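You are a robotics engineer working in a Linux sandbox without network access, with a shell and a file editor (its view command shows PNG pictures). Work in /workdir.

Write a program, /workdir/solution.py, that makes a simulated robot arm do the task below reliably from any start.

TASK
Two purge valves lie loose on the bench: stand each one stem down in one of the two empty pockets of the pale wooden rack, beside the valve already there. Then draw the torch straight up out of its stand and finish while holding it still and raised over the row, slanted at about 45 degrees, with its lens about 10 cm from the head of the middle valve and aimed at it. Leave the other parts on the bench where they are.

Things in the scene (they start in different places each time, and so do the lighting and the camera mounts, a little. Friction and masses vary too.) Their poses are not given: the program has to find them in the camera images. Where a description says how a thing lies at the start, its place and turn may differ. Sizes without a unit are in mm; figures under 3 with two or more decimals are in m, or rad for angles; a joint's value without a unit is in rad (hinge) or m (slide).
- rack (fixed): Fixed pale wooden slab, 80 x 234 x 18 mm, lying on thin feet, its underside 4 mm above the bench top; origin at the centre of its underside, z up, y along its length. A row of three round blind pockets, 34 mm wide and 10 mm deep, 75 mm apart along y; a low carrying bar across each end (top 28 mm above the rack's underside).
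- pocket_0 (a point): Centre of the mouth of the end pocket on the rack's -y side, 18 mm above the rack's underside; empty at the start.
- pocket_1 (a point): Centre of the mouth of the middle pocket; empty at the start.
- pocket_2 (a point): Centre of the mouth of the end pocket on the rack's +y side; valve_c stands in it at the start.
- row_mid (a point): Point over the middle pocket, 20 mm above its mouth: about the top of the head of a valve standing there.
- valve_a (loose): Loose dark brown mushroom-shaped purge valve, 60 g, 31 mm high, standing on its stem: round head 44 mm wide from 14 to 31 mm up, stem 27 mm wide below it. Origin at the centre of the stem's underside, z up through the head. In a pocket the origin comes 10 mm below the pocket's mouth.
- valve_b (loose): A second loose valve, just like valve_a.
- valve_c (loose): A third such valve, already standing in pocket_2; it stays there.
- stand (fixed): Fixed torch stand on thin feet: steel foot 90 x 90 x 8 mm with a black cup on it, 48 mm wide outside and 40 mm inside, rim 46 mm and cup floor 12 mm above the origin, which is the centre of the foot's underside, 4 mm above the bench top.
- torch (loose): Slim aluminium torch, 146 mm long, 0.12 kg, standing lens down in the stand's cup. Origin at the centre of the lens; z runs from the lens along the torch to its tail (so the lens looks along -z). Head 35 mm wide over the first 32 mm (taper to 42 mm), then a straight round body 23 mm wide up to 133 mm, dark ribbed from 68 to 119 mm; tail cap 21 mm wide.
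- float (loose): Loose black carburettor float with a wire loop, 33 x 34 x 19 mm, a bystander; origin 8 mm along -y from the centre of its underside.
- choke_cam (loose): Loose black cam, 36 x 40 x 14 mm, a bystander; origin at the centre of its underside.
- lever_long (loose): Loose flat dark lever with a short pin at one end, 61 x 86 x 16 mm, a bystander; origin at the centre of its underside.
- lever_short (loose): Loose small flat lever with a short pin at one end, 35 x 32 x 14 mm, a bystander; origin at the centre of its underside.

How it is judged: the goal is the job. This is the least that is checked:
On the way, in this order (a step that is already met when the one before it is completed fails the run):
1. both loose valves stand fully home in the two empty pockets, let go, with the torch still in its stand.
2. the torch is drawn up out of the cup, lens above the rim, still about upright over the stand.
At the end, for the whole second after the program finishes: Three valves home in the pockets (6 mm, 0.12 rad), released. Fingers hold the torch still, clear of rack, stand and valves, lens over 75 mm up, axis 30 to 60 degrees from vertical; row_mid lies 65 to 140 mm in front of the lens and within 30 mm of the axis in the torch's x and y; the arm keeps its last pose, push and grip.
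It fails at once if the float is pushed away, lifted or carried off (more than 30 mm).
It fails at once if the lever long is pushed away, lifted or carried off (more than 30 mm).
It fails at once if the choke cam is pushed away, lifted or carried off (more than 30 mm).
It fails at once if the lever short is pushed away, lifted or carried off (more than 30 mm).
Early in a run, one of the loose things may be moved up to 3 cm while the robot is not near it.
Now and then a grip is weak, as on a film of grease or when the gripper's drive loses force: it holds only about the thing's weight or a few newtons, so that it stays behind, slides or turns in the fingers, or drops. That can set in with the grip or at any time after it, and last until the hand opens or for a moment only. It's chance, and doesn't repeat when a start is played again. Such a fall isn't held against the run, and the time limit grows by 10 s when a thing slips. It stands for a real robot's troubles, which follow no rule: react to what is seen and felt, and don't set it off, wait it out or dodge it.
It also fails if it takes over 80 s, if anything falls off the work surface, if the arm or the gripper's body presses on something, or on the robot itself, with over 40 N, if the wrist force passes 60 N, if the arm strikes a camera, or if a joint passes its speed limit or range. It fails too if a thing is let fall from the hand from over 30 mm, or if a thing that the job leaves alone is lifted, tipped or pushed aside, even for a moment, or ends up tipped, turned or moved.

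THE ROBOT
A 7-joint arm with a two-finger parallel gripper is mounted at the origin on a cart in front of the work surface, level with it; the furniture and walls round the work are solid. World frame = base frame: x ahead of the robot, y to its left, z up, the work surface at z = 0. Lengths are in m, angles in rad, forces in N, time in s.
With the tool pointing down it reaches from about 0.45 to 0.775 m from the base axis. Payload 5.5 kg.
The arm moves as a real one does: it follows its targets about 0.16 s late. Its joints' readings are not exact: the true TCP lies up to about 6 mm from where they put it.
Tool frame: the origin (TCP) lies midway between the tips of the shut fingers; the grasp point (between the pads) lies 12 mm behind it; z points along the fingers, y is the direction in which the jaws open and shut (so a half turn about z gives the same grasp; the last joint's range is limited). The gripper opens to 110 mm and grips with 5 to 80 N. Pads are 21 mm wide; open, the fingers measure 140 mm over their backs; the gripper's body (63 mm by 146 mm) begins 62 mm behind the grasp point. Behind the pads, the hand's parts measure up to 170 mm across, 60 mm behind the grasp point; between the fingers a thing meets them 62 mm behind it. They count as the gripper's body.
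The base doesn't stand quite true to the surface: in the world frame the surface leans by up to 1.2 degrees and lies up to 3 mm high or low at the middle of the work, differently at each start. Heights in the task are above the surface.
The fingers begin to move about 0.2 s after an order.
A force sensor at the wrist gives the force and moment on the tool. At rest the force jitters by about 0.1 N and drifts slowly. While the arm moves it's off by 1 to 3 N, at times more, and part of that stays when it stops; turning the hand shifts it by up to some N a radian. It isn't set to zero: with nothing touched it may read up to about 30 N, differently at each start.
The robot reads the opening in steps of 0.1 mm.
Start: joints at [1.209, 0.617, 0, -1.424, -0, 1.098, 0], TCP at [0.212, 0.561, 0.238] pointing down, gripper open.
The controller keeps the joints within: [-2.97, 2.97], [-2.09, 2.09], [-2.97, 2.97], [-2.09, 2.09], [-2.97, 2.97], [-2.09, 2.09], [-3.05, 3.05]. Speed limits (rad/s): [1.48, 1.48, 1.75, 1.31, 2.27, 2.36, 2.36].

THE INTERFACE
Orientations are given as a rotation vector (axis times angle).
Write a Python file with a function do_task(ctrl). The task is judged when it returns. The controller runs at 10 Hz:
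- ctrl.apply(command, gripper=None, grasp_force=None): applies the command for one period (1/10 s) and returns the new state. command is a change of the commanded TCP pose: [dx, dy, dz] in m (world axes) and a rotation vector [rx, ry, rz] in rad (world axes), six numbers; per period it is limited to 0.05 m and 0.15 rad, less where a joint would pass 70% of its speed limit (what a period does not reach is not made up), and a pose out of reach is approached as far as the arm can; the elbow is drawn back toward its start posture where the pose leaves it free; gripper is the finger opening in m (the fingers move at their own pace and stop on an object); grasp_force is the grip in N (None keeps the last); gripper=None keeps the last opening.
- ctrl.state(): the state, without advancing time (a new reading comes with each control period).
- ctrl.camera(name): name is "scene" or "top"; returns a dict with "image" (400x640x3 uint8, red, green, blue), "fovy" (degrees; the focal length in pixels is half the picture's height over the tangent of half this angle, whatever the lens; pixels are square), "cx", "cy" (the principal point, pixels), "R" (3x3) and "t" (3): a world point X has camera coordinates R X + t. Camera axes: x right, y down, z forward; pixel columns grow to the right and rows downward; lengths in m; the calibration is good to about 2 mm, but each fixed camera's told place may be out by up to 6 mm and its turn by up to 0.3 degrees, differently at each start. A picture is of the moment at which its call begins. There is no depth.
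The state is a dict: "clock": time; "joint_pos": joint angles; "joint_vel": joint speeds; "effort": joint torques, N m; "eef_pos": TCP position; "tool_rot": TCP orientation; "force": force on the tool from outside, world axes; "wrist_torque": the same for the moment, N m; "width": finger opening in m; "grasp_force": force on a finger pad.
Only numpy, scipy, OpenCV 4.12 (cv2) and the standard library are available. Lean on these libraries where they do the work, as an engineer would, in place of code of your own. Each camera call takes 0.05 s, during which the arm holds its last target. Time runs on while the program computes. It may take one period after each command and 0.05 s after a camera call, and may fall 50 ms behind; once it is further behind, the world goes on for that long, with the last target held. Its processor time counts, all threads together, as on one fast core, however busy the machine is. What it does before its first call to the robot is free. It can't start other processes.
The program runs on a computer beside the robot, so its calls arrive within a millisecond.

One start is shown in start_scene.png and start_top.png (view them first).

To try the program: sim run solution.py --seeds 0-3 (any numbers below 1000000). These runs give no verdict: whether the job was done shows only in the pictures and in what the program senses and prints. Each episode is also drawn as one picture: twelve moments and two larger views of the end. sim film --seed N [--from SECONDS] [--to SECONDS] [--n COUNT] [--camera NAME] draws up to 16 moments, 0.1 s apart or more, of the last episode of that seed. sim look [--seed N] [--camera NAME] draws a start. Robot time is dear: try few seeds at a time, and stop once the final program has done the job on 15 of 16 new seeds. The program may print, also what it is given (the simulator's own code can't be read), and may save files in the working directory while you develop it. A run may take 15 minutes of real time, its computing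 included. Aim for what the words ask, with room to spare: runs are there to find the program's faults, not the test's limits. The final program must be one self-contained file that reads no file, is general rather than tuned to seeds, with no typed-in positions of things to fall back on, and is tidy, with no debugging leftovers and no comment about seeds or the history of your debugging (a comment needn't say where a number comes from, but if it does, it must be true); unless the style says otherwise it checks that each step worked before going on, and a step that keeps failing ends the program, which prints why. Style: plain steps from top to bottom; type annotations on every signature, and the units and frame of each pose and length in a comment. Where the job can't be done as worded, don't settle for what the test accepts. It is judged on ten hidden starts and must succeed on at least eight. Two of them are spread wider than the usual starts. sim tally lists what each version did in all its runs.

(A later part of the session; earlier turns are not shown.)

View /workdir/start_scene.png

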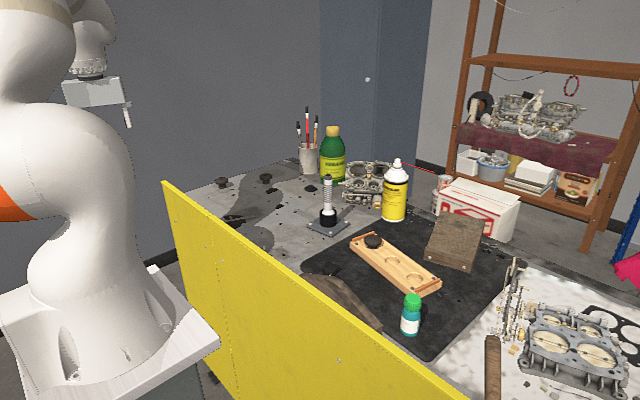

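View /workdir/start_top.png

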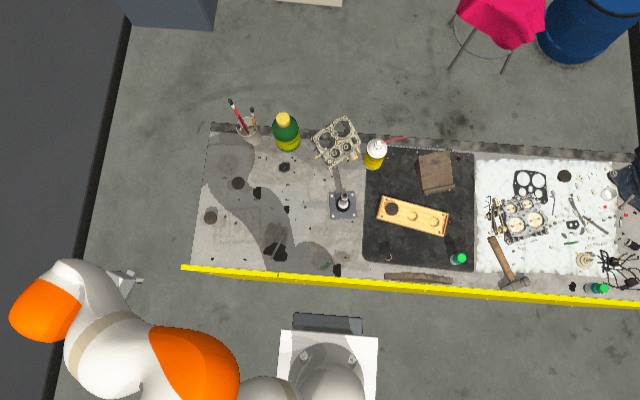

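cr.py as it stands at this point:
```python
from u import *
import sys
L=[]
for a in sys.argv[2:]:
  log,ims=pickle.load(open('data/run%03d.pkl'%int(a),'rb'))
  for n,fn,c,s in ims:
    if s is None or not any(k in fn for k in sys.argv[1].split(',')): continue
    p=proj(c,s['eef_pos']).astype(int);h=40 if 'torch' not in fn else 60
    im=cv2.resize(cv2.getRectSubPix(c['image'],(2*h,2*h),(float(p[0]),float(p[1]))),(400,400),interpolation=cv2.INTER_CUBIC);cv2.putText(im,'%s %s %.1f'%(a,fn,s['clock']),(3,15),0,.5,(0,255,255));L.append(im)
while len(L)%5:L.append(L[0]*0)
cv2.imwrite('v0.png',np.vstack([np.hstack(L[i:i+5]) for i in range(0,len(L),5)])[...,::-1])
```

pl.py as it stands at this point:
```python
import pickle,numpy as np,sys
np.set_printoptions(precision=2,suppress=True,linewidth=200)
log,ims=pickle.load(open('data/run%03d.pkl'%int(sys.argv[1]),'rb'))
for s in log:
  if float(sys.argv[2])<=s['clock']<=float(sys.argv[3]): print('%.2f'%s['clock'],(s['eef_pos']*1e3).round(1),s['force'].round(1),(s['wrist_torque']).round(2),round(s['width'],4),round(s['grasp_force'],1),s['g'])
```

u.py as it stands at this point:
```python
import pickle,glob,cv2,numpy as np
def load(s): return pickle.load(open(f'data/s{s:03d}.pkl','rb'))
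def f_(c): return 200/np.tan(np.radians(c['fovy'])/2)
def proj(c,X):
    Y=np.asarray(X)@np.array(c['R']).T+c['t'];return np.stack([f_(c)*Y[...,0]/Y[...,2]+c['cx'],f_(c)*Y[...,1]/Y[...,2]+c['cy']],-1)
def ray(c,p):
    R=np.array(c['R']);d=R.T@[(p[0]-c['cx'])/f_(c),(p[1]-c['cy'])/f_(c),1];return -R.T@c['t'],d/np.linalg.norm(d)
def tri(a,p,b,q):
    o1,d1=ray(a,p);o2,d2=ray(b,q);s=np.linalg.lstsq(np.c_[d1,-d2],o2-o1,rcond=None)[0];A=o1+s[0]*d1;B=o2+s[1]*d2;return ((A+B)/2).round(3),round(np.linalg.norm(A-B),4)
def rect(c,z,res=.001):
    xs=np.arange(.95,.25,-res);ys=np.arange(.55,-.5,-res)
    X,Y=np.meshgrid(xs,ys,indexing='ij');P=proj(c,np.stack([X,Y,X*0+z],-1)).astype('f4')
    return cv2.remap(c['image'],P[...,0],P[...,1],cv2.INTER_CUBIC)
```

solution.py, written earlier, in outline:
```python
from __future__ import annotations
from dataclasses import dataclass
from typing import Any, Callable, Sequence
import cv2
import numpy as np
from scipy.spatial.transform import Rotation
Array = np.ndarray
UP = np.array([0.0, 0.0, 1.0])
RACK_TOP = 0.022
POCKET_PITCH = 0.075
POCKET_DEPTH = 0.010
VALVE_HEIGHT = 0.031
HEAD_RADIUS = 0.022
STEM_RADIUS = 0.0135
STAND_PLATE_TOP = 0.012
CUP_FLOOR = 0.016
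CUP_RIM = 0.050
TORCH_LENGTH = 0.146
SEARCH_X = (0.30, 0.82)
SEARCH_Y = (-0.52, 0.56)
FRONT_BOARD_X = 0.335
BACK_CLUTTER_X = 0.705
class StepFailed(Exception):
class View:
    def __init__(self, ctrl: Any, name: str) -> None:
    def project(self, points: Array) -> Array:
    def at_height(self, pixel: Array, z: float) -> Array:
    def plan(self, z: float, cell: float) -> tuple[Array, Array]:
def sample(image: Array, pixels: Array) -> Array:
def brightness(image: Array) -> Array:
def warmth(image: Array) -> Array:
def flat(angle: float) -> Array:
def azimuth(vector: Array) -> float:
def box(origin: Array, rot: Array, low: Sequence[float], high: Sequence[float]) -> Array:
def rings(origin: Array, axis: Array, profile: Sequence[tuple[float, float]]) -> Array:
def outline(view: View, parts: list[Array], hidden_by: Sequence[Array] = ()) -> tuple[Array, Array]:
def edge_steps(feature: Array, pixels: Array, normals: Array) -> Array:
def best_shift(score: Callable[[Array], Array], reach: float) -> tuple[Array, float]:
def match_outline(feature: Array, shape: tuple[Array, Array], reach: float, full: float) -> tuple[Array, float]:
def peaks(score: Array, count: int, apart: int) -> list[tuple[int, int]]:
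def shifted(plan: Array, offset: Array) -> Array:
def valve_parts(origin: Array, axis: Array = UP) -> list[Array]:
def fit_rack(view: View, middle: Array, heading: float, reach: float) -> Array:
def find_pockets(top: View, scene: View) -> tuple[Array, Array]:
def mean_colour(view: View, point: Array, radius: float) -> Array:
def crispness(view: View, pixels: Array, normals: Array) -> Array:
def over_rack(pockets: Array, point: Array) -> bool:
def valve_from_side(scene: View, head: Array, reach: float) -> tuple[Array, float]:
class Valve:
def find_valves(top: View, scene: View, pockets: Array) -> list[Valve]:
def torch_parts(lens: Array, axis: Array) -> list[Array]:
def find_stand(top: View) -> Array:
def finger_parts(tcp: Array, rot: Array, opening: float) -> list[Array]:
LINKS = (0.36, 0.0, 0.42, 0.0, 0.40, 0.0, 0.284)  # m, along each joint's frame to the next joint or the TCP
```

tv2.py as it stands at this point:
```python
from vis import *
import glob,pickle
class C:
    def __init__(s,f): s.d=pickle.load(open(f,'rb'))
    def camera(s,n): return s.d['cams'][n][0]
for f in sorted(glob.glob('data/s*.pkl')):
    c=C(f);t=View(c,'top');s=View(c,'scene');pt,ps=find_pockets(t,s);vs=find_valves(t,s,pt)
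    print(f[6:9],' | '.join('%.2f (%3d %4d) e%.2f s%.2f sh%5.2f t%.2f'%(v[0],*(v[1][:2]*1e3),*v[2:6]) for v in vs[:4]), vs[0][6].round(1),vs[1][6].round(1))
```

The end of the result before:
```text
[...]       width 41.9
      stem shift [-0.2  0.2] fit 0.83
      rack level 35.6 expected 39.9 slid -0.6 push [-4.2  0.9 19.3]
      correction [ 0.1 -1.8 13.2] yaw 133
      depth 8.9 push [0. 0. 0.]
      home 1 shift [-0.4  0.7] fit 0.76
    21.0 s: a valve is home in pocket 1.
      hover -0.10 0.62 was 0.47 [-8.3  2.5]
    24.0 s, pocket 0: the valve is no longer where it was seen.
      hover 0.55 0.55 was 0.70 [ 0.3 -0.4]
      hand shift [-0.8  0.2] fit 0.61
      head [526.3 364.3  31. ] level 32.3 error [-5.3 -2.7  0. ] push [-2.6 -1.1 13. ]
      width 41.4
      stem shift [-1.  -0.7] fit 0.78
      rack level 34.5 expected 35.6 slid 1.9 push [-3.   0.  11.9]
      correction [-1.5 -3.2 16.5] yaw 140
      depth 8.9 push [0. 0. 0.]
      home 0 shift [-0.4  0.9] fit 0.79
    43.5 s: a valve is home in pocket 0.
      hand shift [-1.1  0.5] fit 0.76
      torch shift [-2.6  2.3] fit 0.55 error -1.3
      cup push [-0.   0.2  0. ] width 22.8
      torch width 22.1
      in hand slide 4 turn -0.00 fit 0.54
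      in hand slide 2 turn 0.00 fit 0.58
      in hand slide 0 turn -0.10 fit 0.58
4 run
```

```bash
cd /workdir; python3 cr.py stem,torch 0 4; cat > ts.py <<'E'
from solution import *
import glob,pickle
class C:
    def __init__(s,f): s.d=pickle.load(open(f,'rb'))
    def camera(s,n): return s.d['cams'][n][0]
L=[]
for f in sorted(glob.glob('data/s*.pkl')):
    c=C(f);t=View(c,'top');s=View(c,'scene');st=find_stand(t)
    o=s.project(st+.08*UP).astype(int)-[25,45];im=cv2.resize(s.image[o[1]:o[1]+90,o[0]:o[0]+50],None,fx=4,fy=4,interpolation=cv2.INTER_CUBIC)
    px,n=outline(s,torch_parts(st+CUP_FLOOR*UP,UP)+[rings(st,UP,[(.012,.024),(CUP_RIM,.024)])])
    sh,fit=best_shift(lambda sh:crispness(s,px+sh,n),7.)
    for p in px[::2]+sh: cv2.circle(im,tuple(((p-o+.5)*4).astype(int)),1,(255,0,0),-1)
    cv2.putText(im,'%s %.2f'%(f[6:9],fit),(3,15),0,.5,(0,255,255));L.append(im)
cv2.imwrite('v1.png',np.vstack([np.hstack(L[i:i+8]) for i in range(0,24,8)])[...,::-1].clip(0,255).astype('u1'))
E
python3 ts.py
```

View /workdir/v0.png

View /workdir/v1.png

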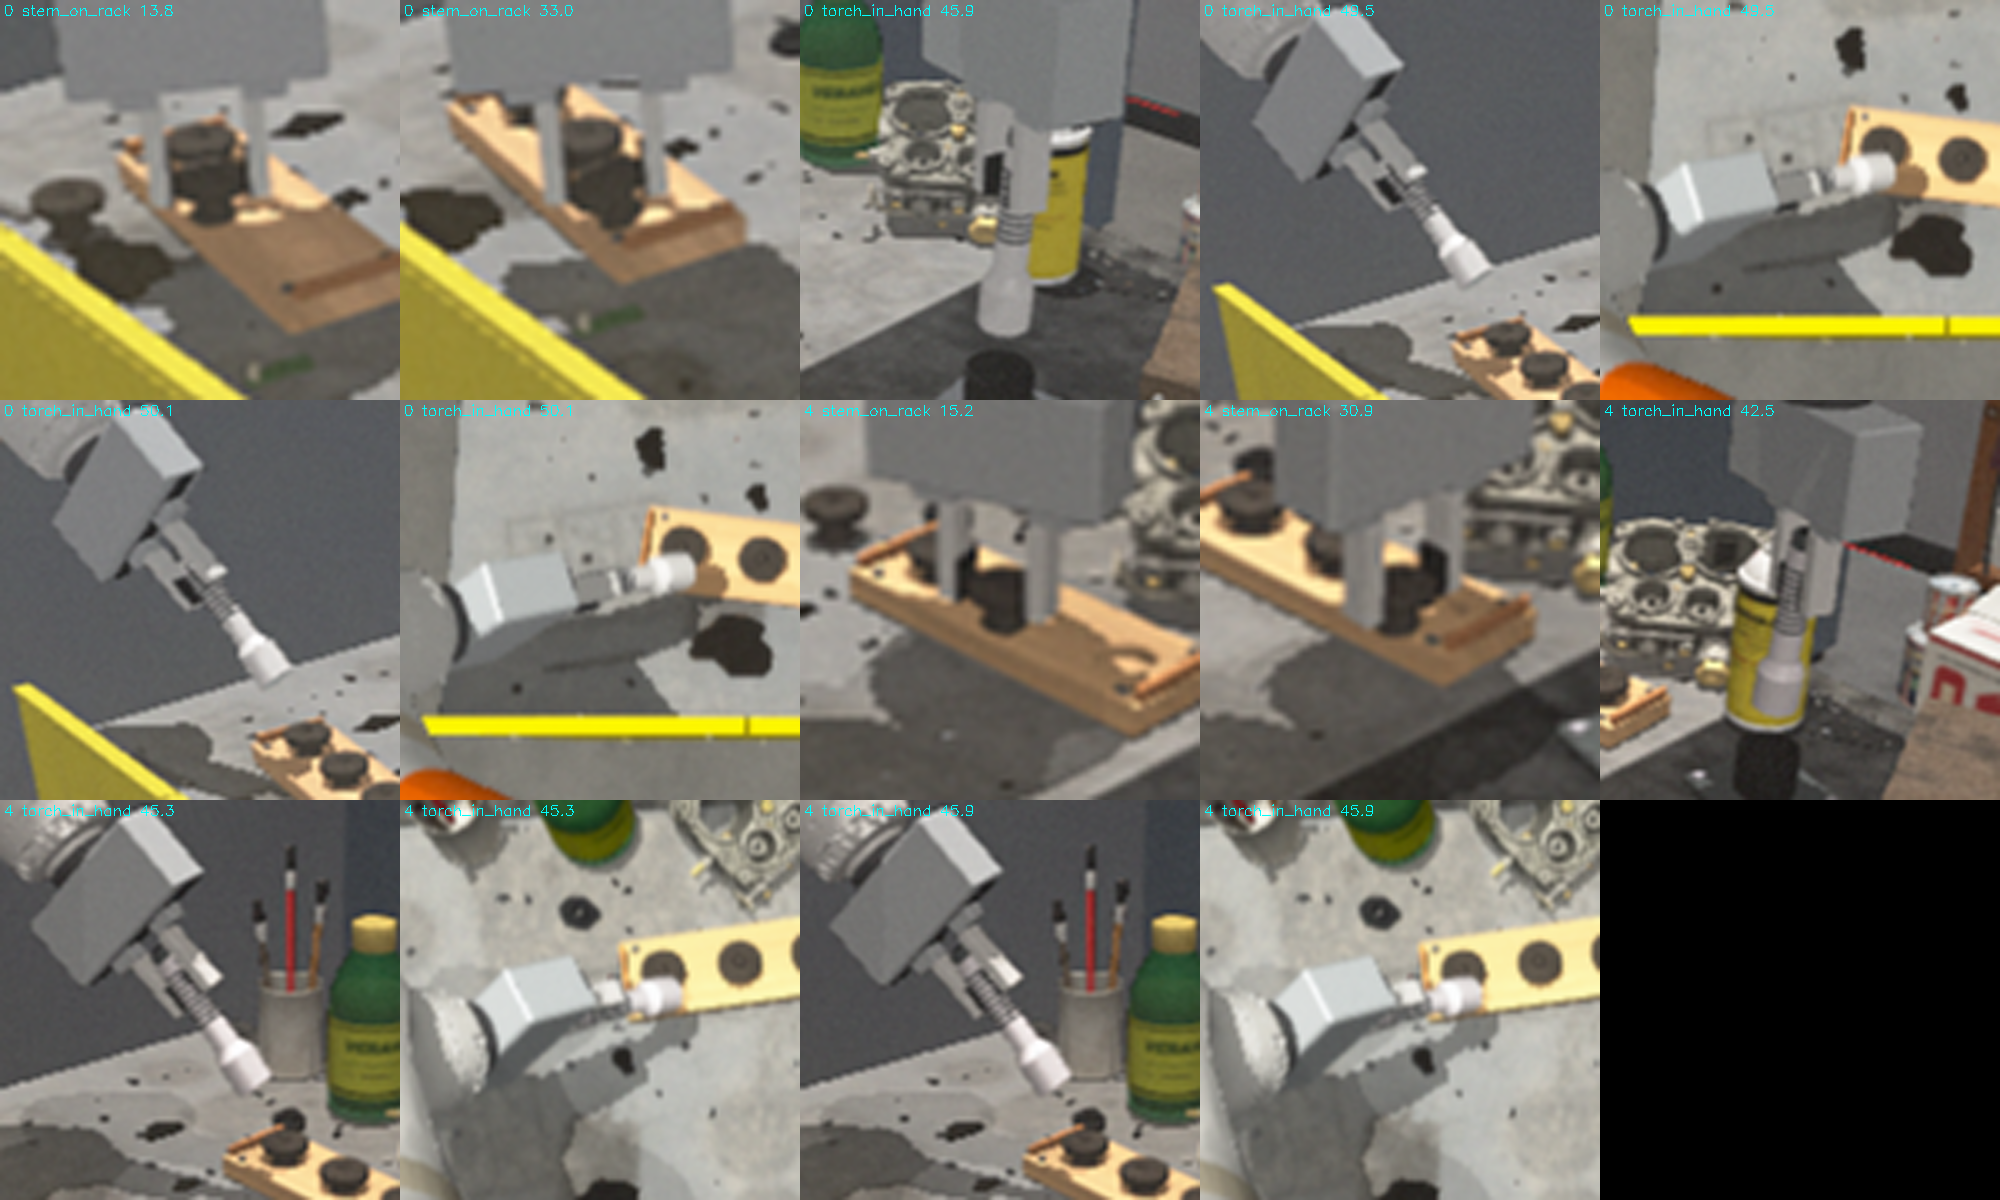

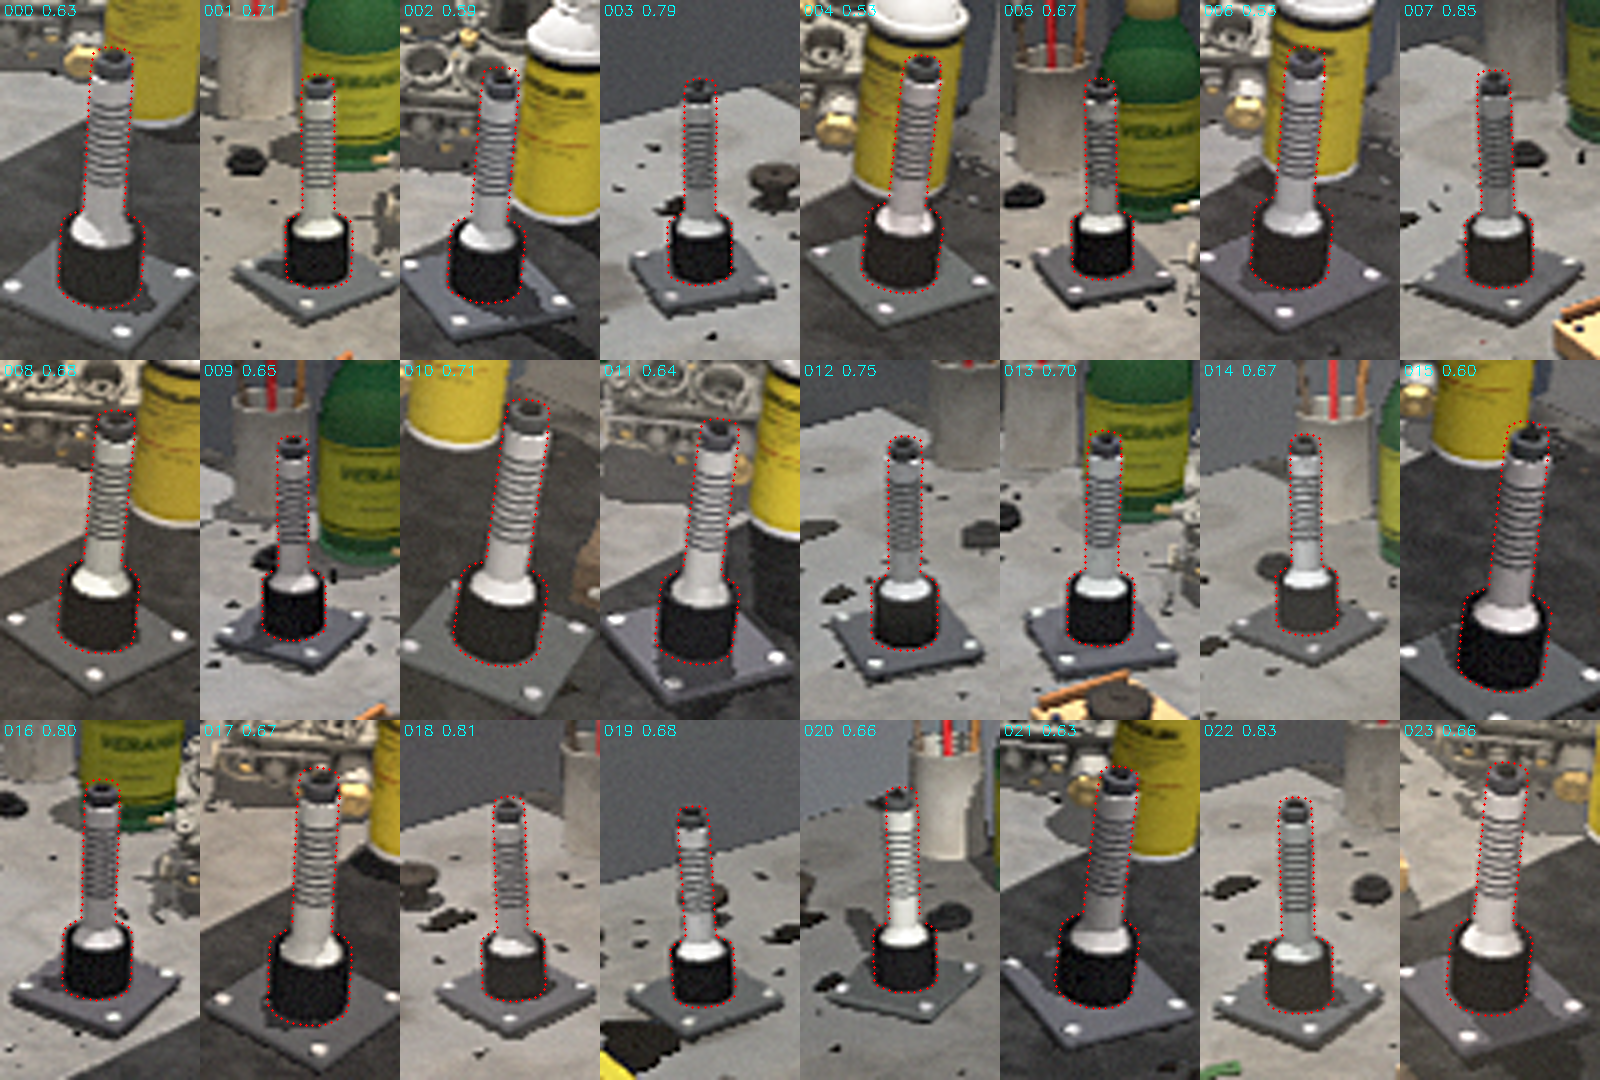

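```bash
cd /workdir; python3 pl.py 0 26.8 29.5;python3 pl.py 0 32.3 37.5; python3 - <<'E'
from u import *
log,ims=pickle.load(open('data/run000.pkl','rb'));L=[]
for n,fn,c,s in ims:
    if n=='scene' and s and 23<s['clock']<39:
        p=proj(c,s['eef_pos']-[0,0,.04 if 'stem' not in fn else 0]);L.append(cv2.resize(cv2.getRectSubPix(c['image'],(50,50),(float(int(p[0])),float(int(p[1])))),(500,500),interpolation=cv2.INTER_CUBIC));print(fn,s['clock'])
cv2.imwrite('v0.png',(255*(np.hstack(L[-4:])[...,::-1]/255.)**.7).astype('u1'))
E
```

View /workdir/v0.png

```text
26.88 [393.9 252.5  37.1] [  6.1   4.2 -10.3] [ 0.23 -0.16  0.08] 0.0005 0.0 None
26.98 [395.1 254.2  38.2] [  6.2   4.4 -10.1] [ 0.25 -0.18  0.09] 0.0264 0.0 None
27.07 [396.8 256.5  39.3] [  7.4   5.1 -10.2] [ 0.28 -0.21  0.08] 0.0602 0.0 None
27.18 [397.6 257.8  39.4] [ 6.9  4.9 -9.4] [ 0.27 -0.21  0.08] 0.067 0.0 None
27.27 [397.9 258.   36.4] [ 7.2  4.7 -9.6] [ 0.26 -0.19  0.08] 0.0679 0.0 None
27.38 [397.9 258.1  30.2] [  6.9   4.9 -10.8] [ 0.25 -0.19  0.07] 0.068 0.0 None
27.48 [397.8 258.1  24.7] [  6.3   5.2 -10.9] [ 0.26 -0.19  0.08] 0.068 0.0 None
27.57 [397.8 258.1  22.4] [  6.6   5.  -10.4] [ 0.26 -0.18  0.08] 0.068 0.0 None
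27.68 [397.8 258.1  21.7] [  6.6   5.  -10.5] [ 0.26 -0.19  0.08] 0.068 0.0 None
27.77 [397.9 258.1  21.5] [  6.6   4.8 -10.3] [ 0.26 -0.19  0.07] 0.068 0.0 0.05
27.88 [397.9 258.1  21.5] [  6.6   4.7 -10.1] [ 0.26 -0.19  0.08] 0.068 0.0 0.0
27.98 [397.9 258.1  21.5] [  6.4   4.9 -10.4] [ 0.25 -0.18  0.08] 0.0532 0.0 None
28.07 [397.9 258.1  21.5] [ 6.7  4.5 -8.7] [ 0.2  -0.2   0.08] 0.0415 60.0 None
28.18 [397.9 258.1  21.5] [ 6.8  4.3 -9. ] [ 0.18 -0.21  0.08] 0.0415 60.0 None
28.27 [397.8 258.1  21.9] [  6.3   4.8 -11.9] [ 0.25 -0.18  0.08] 0.0415 60.0 None
28.38 [397.8 258.   25.8] [  7.2   4.8 -12.5] [ 0.25 -0.19  0.09] 0.0415 60.0 None
28.48 [397.8 258.1  36. ] [  6.1   3.9 -12.8] [ 0.26 -0.19  0.08] 0.0415 60.0 None
28.57 [397.9 258.2  52. ] [  7.7   4.6 -12.4] [ 0.25 -0.19  0.08] 0.0415 60.0 None
28.68 [398.1 258.3  71.2] [  6.8   4.1 -10.1] [ 0.26 -0.19  0.08] 0.0415 60.0 None
28.77 [398.2 258.3  90.3] [  6.    4.9 -10. ] [ 0.27 -0.19  0.08] 0.0415 60.0 None
28.88 [398.2 258.3 105.9] [ 5.6  4.  -9.3] [ 0.25 -0.19  0.09] 0.0415 60.0 None
28.98 [398.3 257.9 115.1] [ 7.   6.4 -9.3] [ 0.32 -0.16  0.09] 0.0415 60.0 None
29.07 [400.  254.  118.6] [  6.4   6.4 -10.3] [ 0.39 -0.14  0.07] 0.0415 60.0 None
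29.18 [404.7 243.6 119.6] [  6.4   5.9 -10.9] [ 0.39 -0.13  0.08] 0.0415 60.0 None
29.27 [411.9 226.3 119.9] [  5.7   6.3 -10.5] [ 0.36 -0.15  0.08] 0.0415 60.0 None
29.38 [420.1 203.8 120. ] [  5.4   5.4 -10.5] [ 0.33 -0.18  0.08] 0.0415 60.0 None
29.48 [427.8 178.5 120. ] [  6.5   6.1 -11.3] [ 0.26 -0.18  0.08] 0.0415 60.0 None
32.38 [442.3  97.5  45.7] [  4.8   5.8 -10.8] [ 0.28 -0.11  0.07] 0.0384 60.0 None
32.48 [442.3  97.5  45. ] [  5.    6.  -10.5] [ 0.28 -0.11  0.07] 0.0384 60.0 None
32.58 [442.4  97.6  44.5] [ 1.7  7.1 13. ] [0.57 0.65 0.07] 0.0384 60.0 None
32.67 [442.5  97.6  44.5] [2.6 6.2 5.5] [0.39 0.44 0.08] 0.0384 60.0 None
32.77 [442.3  97.5  45.8] [ 5.   5.8 -9.7] [ 0.27 -0.11  0.07] 0.0384 60.0 None
32.88 [442.3  97.5  45.9] [  4.9   5.6 -10.7] [ 0.28 -0.09  0.07] 0.0384 60.0 None
32.98 [442.3  97.4  45.4] [  4.7   5.8 -10.7] [ 0.27 -0.1   0.07] 0.0384 60.0 None
33.12 [442.2  97.4  45.3] [  4.7   6.  -11. ] [ 0.27 -0.1   0.07] 0.0384 60.0 None
33.23 [442.7  97.4  46.3] [  4.5   5.9 -10.7] [ 0.27 -0.06  0.07] 0.0384 60.0 None
33.33 [446.1  97.6  46.9] [  4.4   5.7 -10.7] [ 0.28 -0.05  0.07] 0.0384 60.0 None
33.42 [453.1  97.9  47.1] [  5.2   5.7 -10.4] [ 0.27 -0.14  0.07] 0.0384 60.0 None
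33.52 [459.1  98.1  47.1] [  5.6   5.9 -10.7] [ 0.28 -0.18  0.07] 0.0384 60.0 None
33.62 [461.6  98.1  47.1] [  5.3   6.3 -10.9] [ 0.29 -0.13  0.08] 0.0384 60.0 None
33.73 [462.4  98.2  47.1] [  4.9   6.  -10.8] [ 0.29 -0.12  0.07] 0.0384 60.0 None
33.83 [462.6  98.2  47.1] [  5.1   5.8 -10.9] [ 0.27 -0.11  0.07] 0.0384 60.0 None
33.92 [462.6  98.2  47.1] [  5.    6.  -10.6] [ 0.28 -0.11  0.07] 0.0384 60.0 None
34.02 [462.6  98.2  46.7] [  4.7   5.6 -10.8] [ 0.28 -0.11  0.08] 0.0384 60.0 None
34.12 [462.6  98.2  46. ] [  4.9   5.8 -10.8] [ 0.28 -0.11  0.07] 0.0384 60.0 None
34.23 [462.6  98.2  45.4] [  5.    5.6 -10.9] [ 0.28 -0.11  0.07] 0.0384 60.0 None
34.33 [462.6  98.2  44.7] [  5.    5.8 -11.1] [ 0.28 -0.12  0.06] 0.0384 60.0 None
34.42 [462.6  98.2  44. ] [  5.    5.5 -10.9] [ 0.27 -0.12  0.07] 0.0384 60.0 None
34.52 [462.7  98.2  43.3] [ 5.2  6.3 -9.1] [ 0.35 -0.17  0.07] 0.0384 60.0 None
34.62 [462.9  98.3  42.7] [ 6.1  8.  -4.4] [ 0.71 -0.39  0.07] 0.0384 60.0 None
34.73 [463.   98.4  42.5] [ 7.   7.5 -8.8] [ 0.61 -0.47  0.09] 0.0384 60.0 None
34.83 [462.7  98.2  43.9] [  4.9   6.  -10. ] [ 0.27 -0.11  0.07] 0.0384 60.0 None
34.92 [462.7  98.3  44. ] [  5.1   5.5 -10.8] [ 0.25 -0.11  0.08] 0.0384 60.0 None
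35.02 [463.1  99.2  43.8] [  5.2   6.1 -11.2] [ 0.29 -0.11  0.08] 0.0384 60.0 None
35.12 [463.4  99.8  43.7] [  5.2   5.7 -11.1] [ 0.29 -0.11  0.08] 0.0384 60.0 None
35.23 [463.4  99.9  43.7] [  5.1   5.8 -10.9] [ 0.28 -0.12  0.07] 0.0384 60.0 None
35.33 [463.5 100.   43.6] [  5.    5.7 -10.7] [ 0.28 -0.11  0.08] 0.0384 60.0 None
35.42 [463.5 100.   43.2] [  5.    5.4 -10.9] [ 0.27 -0.11  0.08] 0.0384 60.0 None
35.52 [463.5 100.   42.6] [  5.    5.5 -10.7] [ 0.28 -0.12  0.08] 0.0384 60.0 None
35.62 [463.5 100.   41.9] [ 5.6  6.2 -8.7] [ 0.39 -0.2   0.08] 0.0384 60.0 None
35.73 [463.7 100.1  41.3] [ 6.5  8.1 -4.6] [ 0.68 -0.38  0.08] 0.0384 60.0 None
35.83 [463.6 100.1  41. ] [  5.9   7.8 -12.4] [ 0.69 -0.4   0.08] 0.0384 60.0 None
35.92 [463.5 100.   42.6] [  4.6   5.6 -10.1] [ 0.26 -0.09  0.07] 0.0384 60.0 None
36.02 [463.6 100.1  42.7] [  4.6   5.1 -10.3] [ 0.25 -0.1   0.07] 0.0384 60.0 None
36.12 [464.1 101.   42.4] [  5.1   5.7 -10.8] [ 0.28 -0.12  0.08] 0.0384 60.0 None
36.23 [464.4 101.5  42.3] [  5.2   5.9 -10.8] [ 0.28 -0.12  0.08] 0.0384 60.0 None
36.33 [464.5 101.6  42.3] [  5.    5.8 -10.9] [ 0.29 -0.12  0.08] 0.0384 60.0 None
36.42 [464.5 101.7  42.3] [  4.8   5.8 -10.7] [ 0.27 -0.11  0.08] 0.0384 60.0 None
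36.52 [464.5 101.7  41.8] [  5.2   5.7 -10.8] [ 0.29 -0.12  0.08] 0.0384 60.0 None
36.62 [464.5 101.7  41.2] [  4.8   5.8 -11. ] [ 0.28 -0.12  0.08] 0.0384 60.0 None
36.73 [464.5 101.7  40.6] [  4.9   5.8 -11. ] [ 0.28 -0.11  0.07] 0.0384 60.0 None
36.83 [464.5 101.7  39.9] [  5.1   5.9 -10.7] [ 0.27 -0.11  0.08] 0.0384 60.0 None
36.92 [464.5 101.7  39.2] [  5.1   6.1 -10.7] [ 0.3  -0.12  0.07] 0.0384 60.0 None
37.02 [464.5 101.7  38.5] [  5.3   6.5 -10.7] [ 0.4  -0.12  0.08] 0.0384 60.0 None
37.12 [464.5 101.7  37.8] [  5.    6.7 -10.3] [ 0.48 -0.13  0.09] 0.0384 60.0 None
37.23 [464.6 101.7  37.1] [  5.2   6.5 -10.5] [ 0.48 -0.14  0.08] 0.0384 60.0 None
37.33 [464.6 101.7  36.4] [  5.3   6.4 -10.6] [ 0.48 -0.14  0.08] 0.0384 60.0 None
37.42 [464.6 101.8  35.7] [  5.3   6.7 -10.6] [ 0.49 -0.15  0.08] 0.0384 60.0 0.054
pick_valve 23.825
measure_hand_shift 23.825
measure_hand_shift 24.425
stem_on_rack 32.975
valve_is_home 38.425
```

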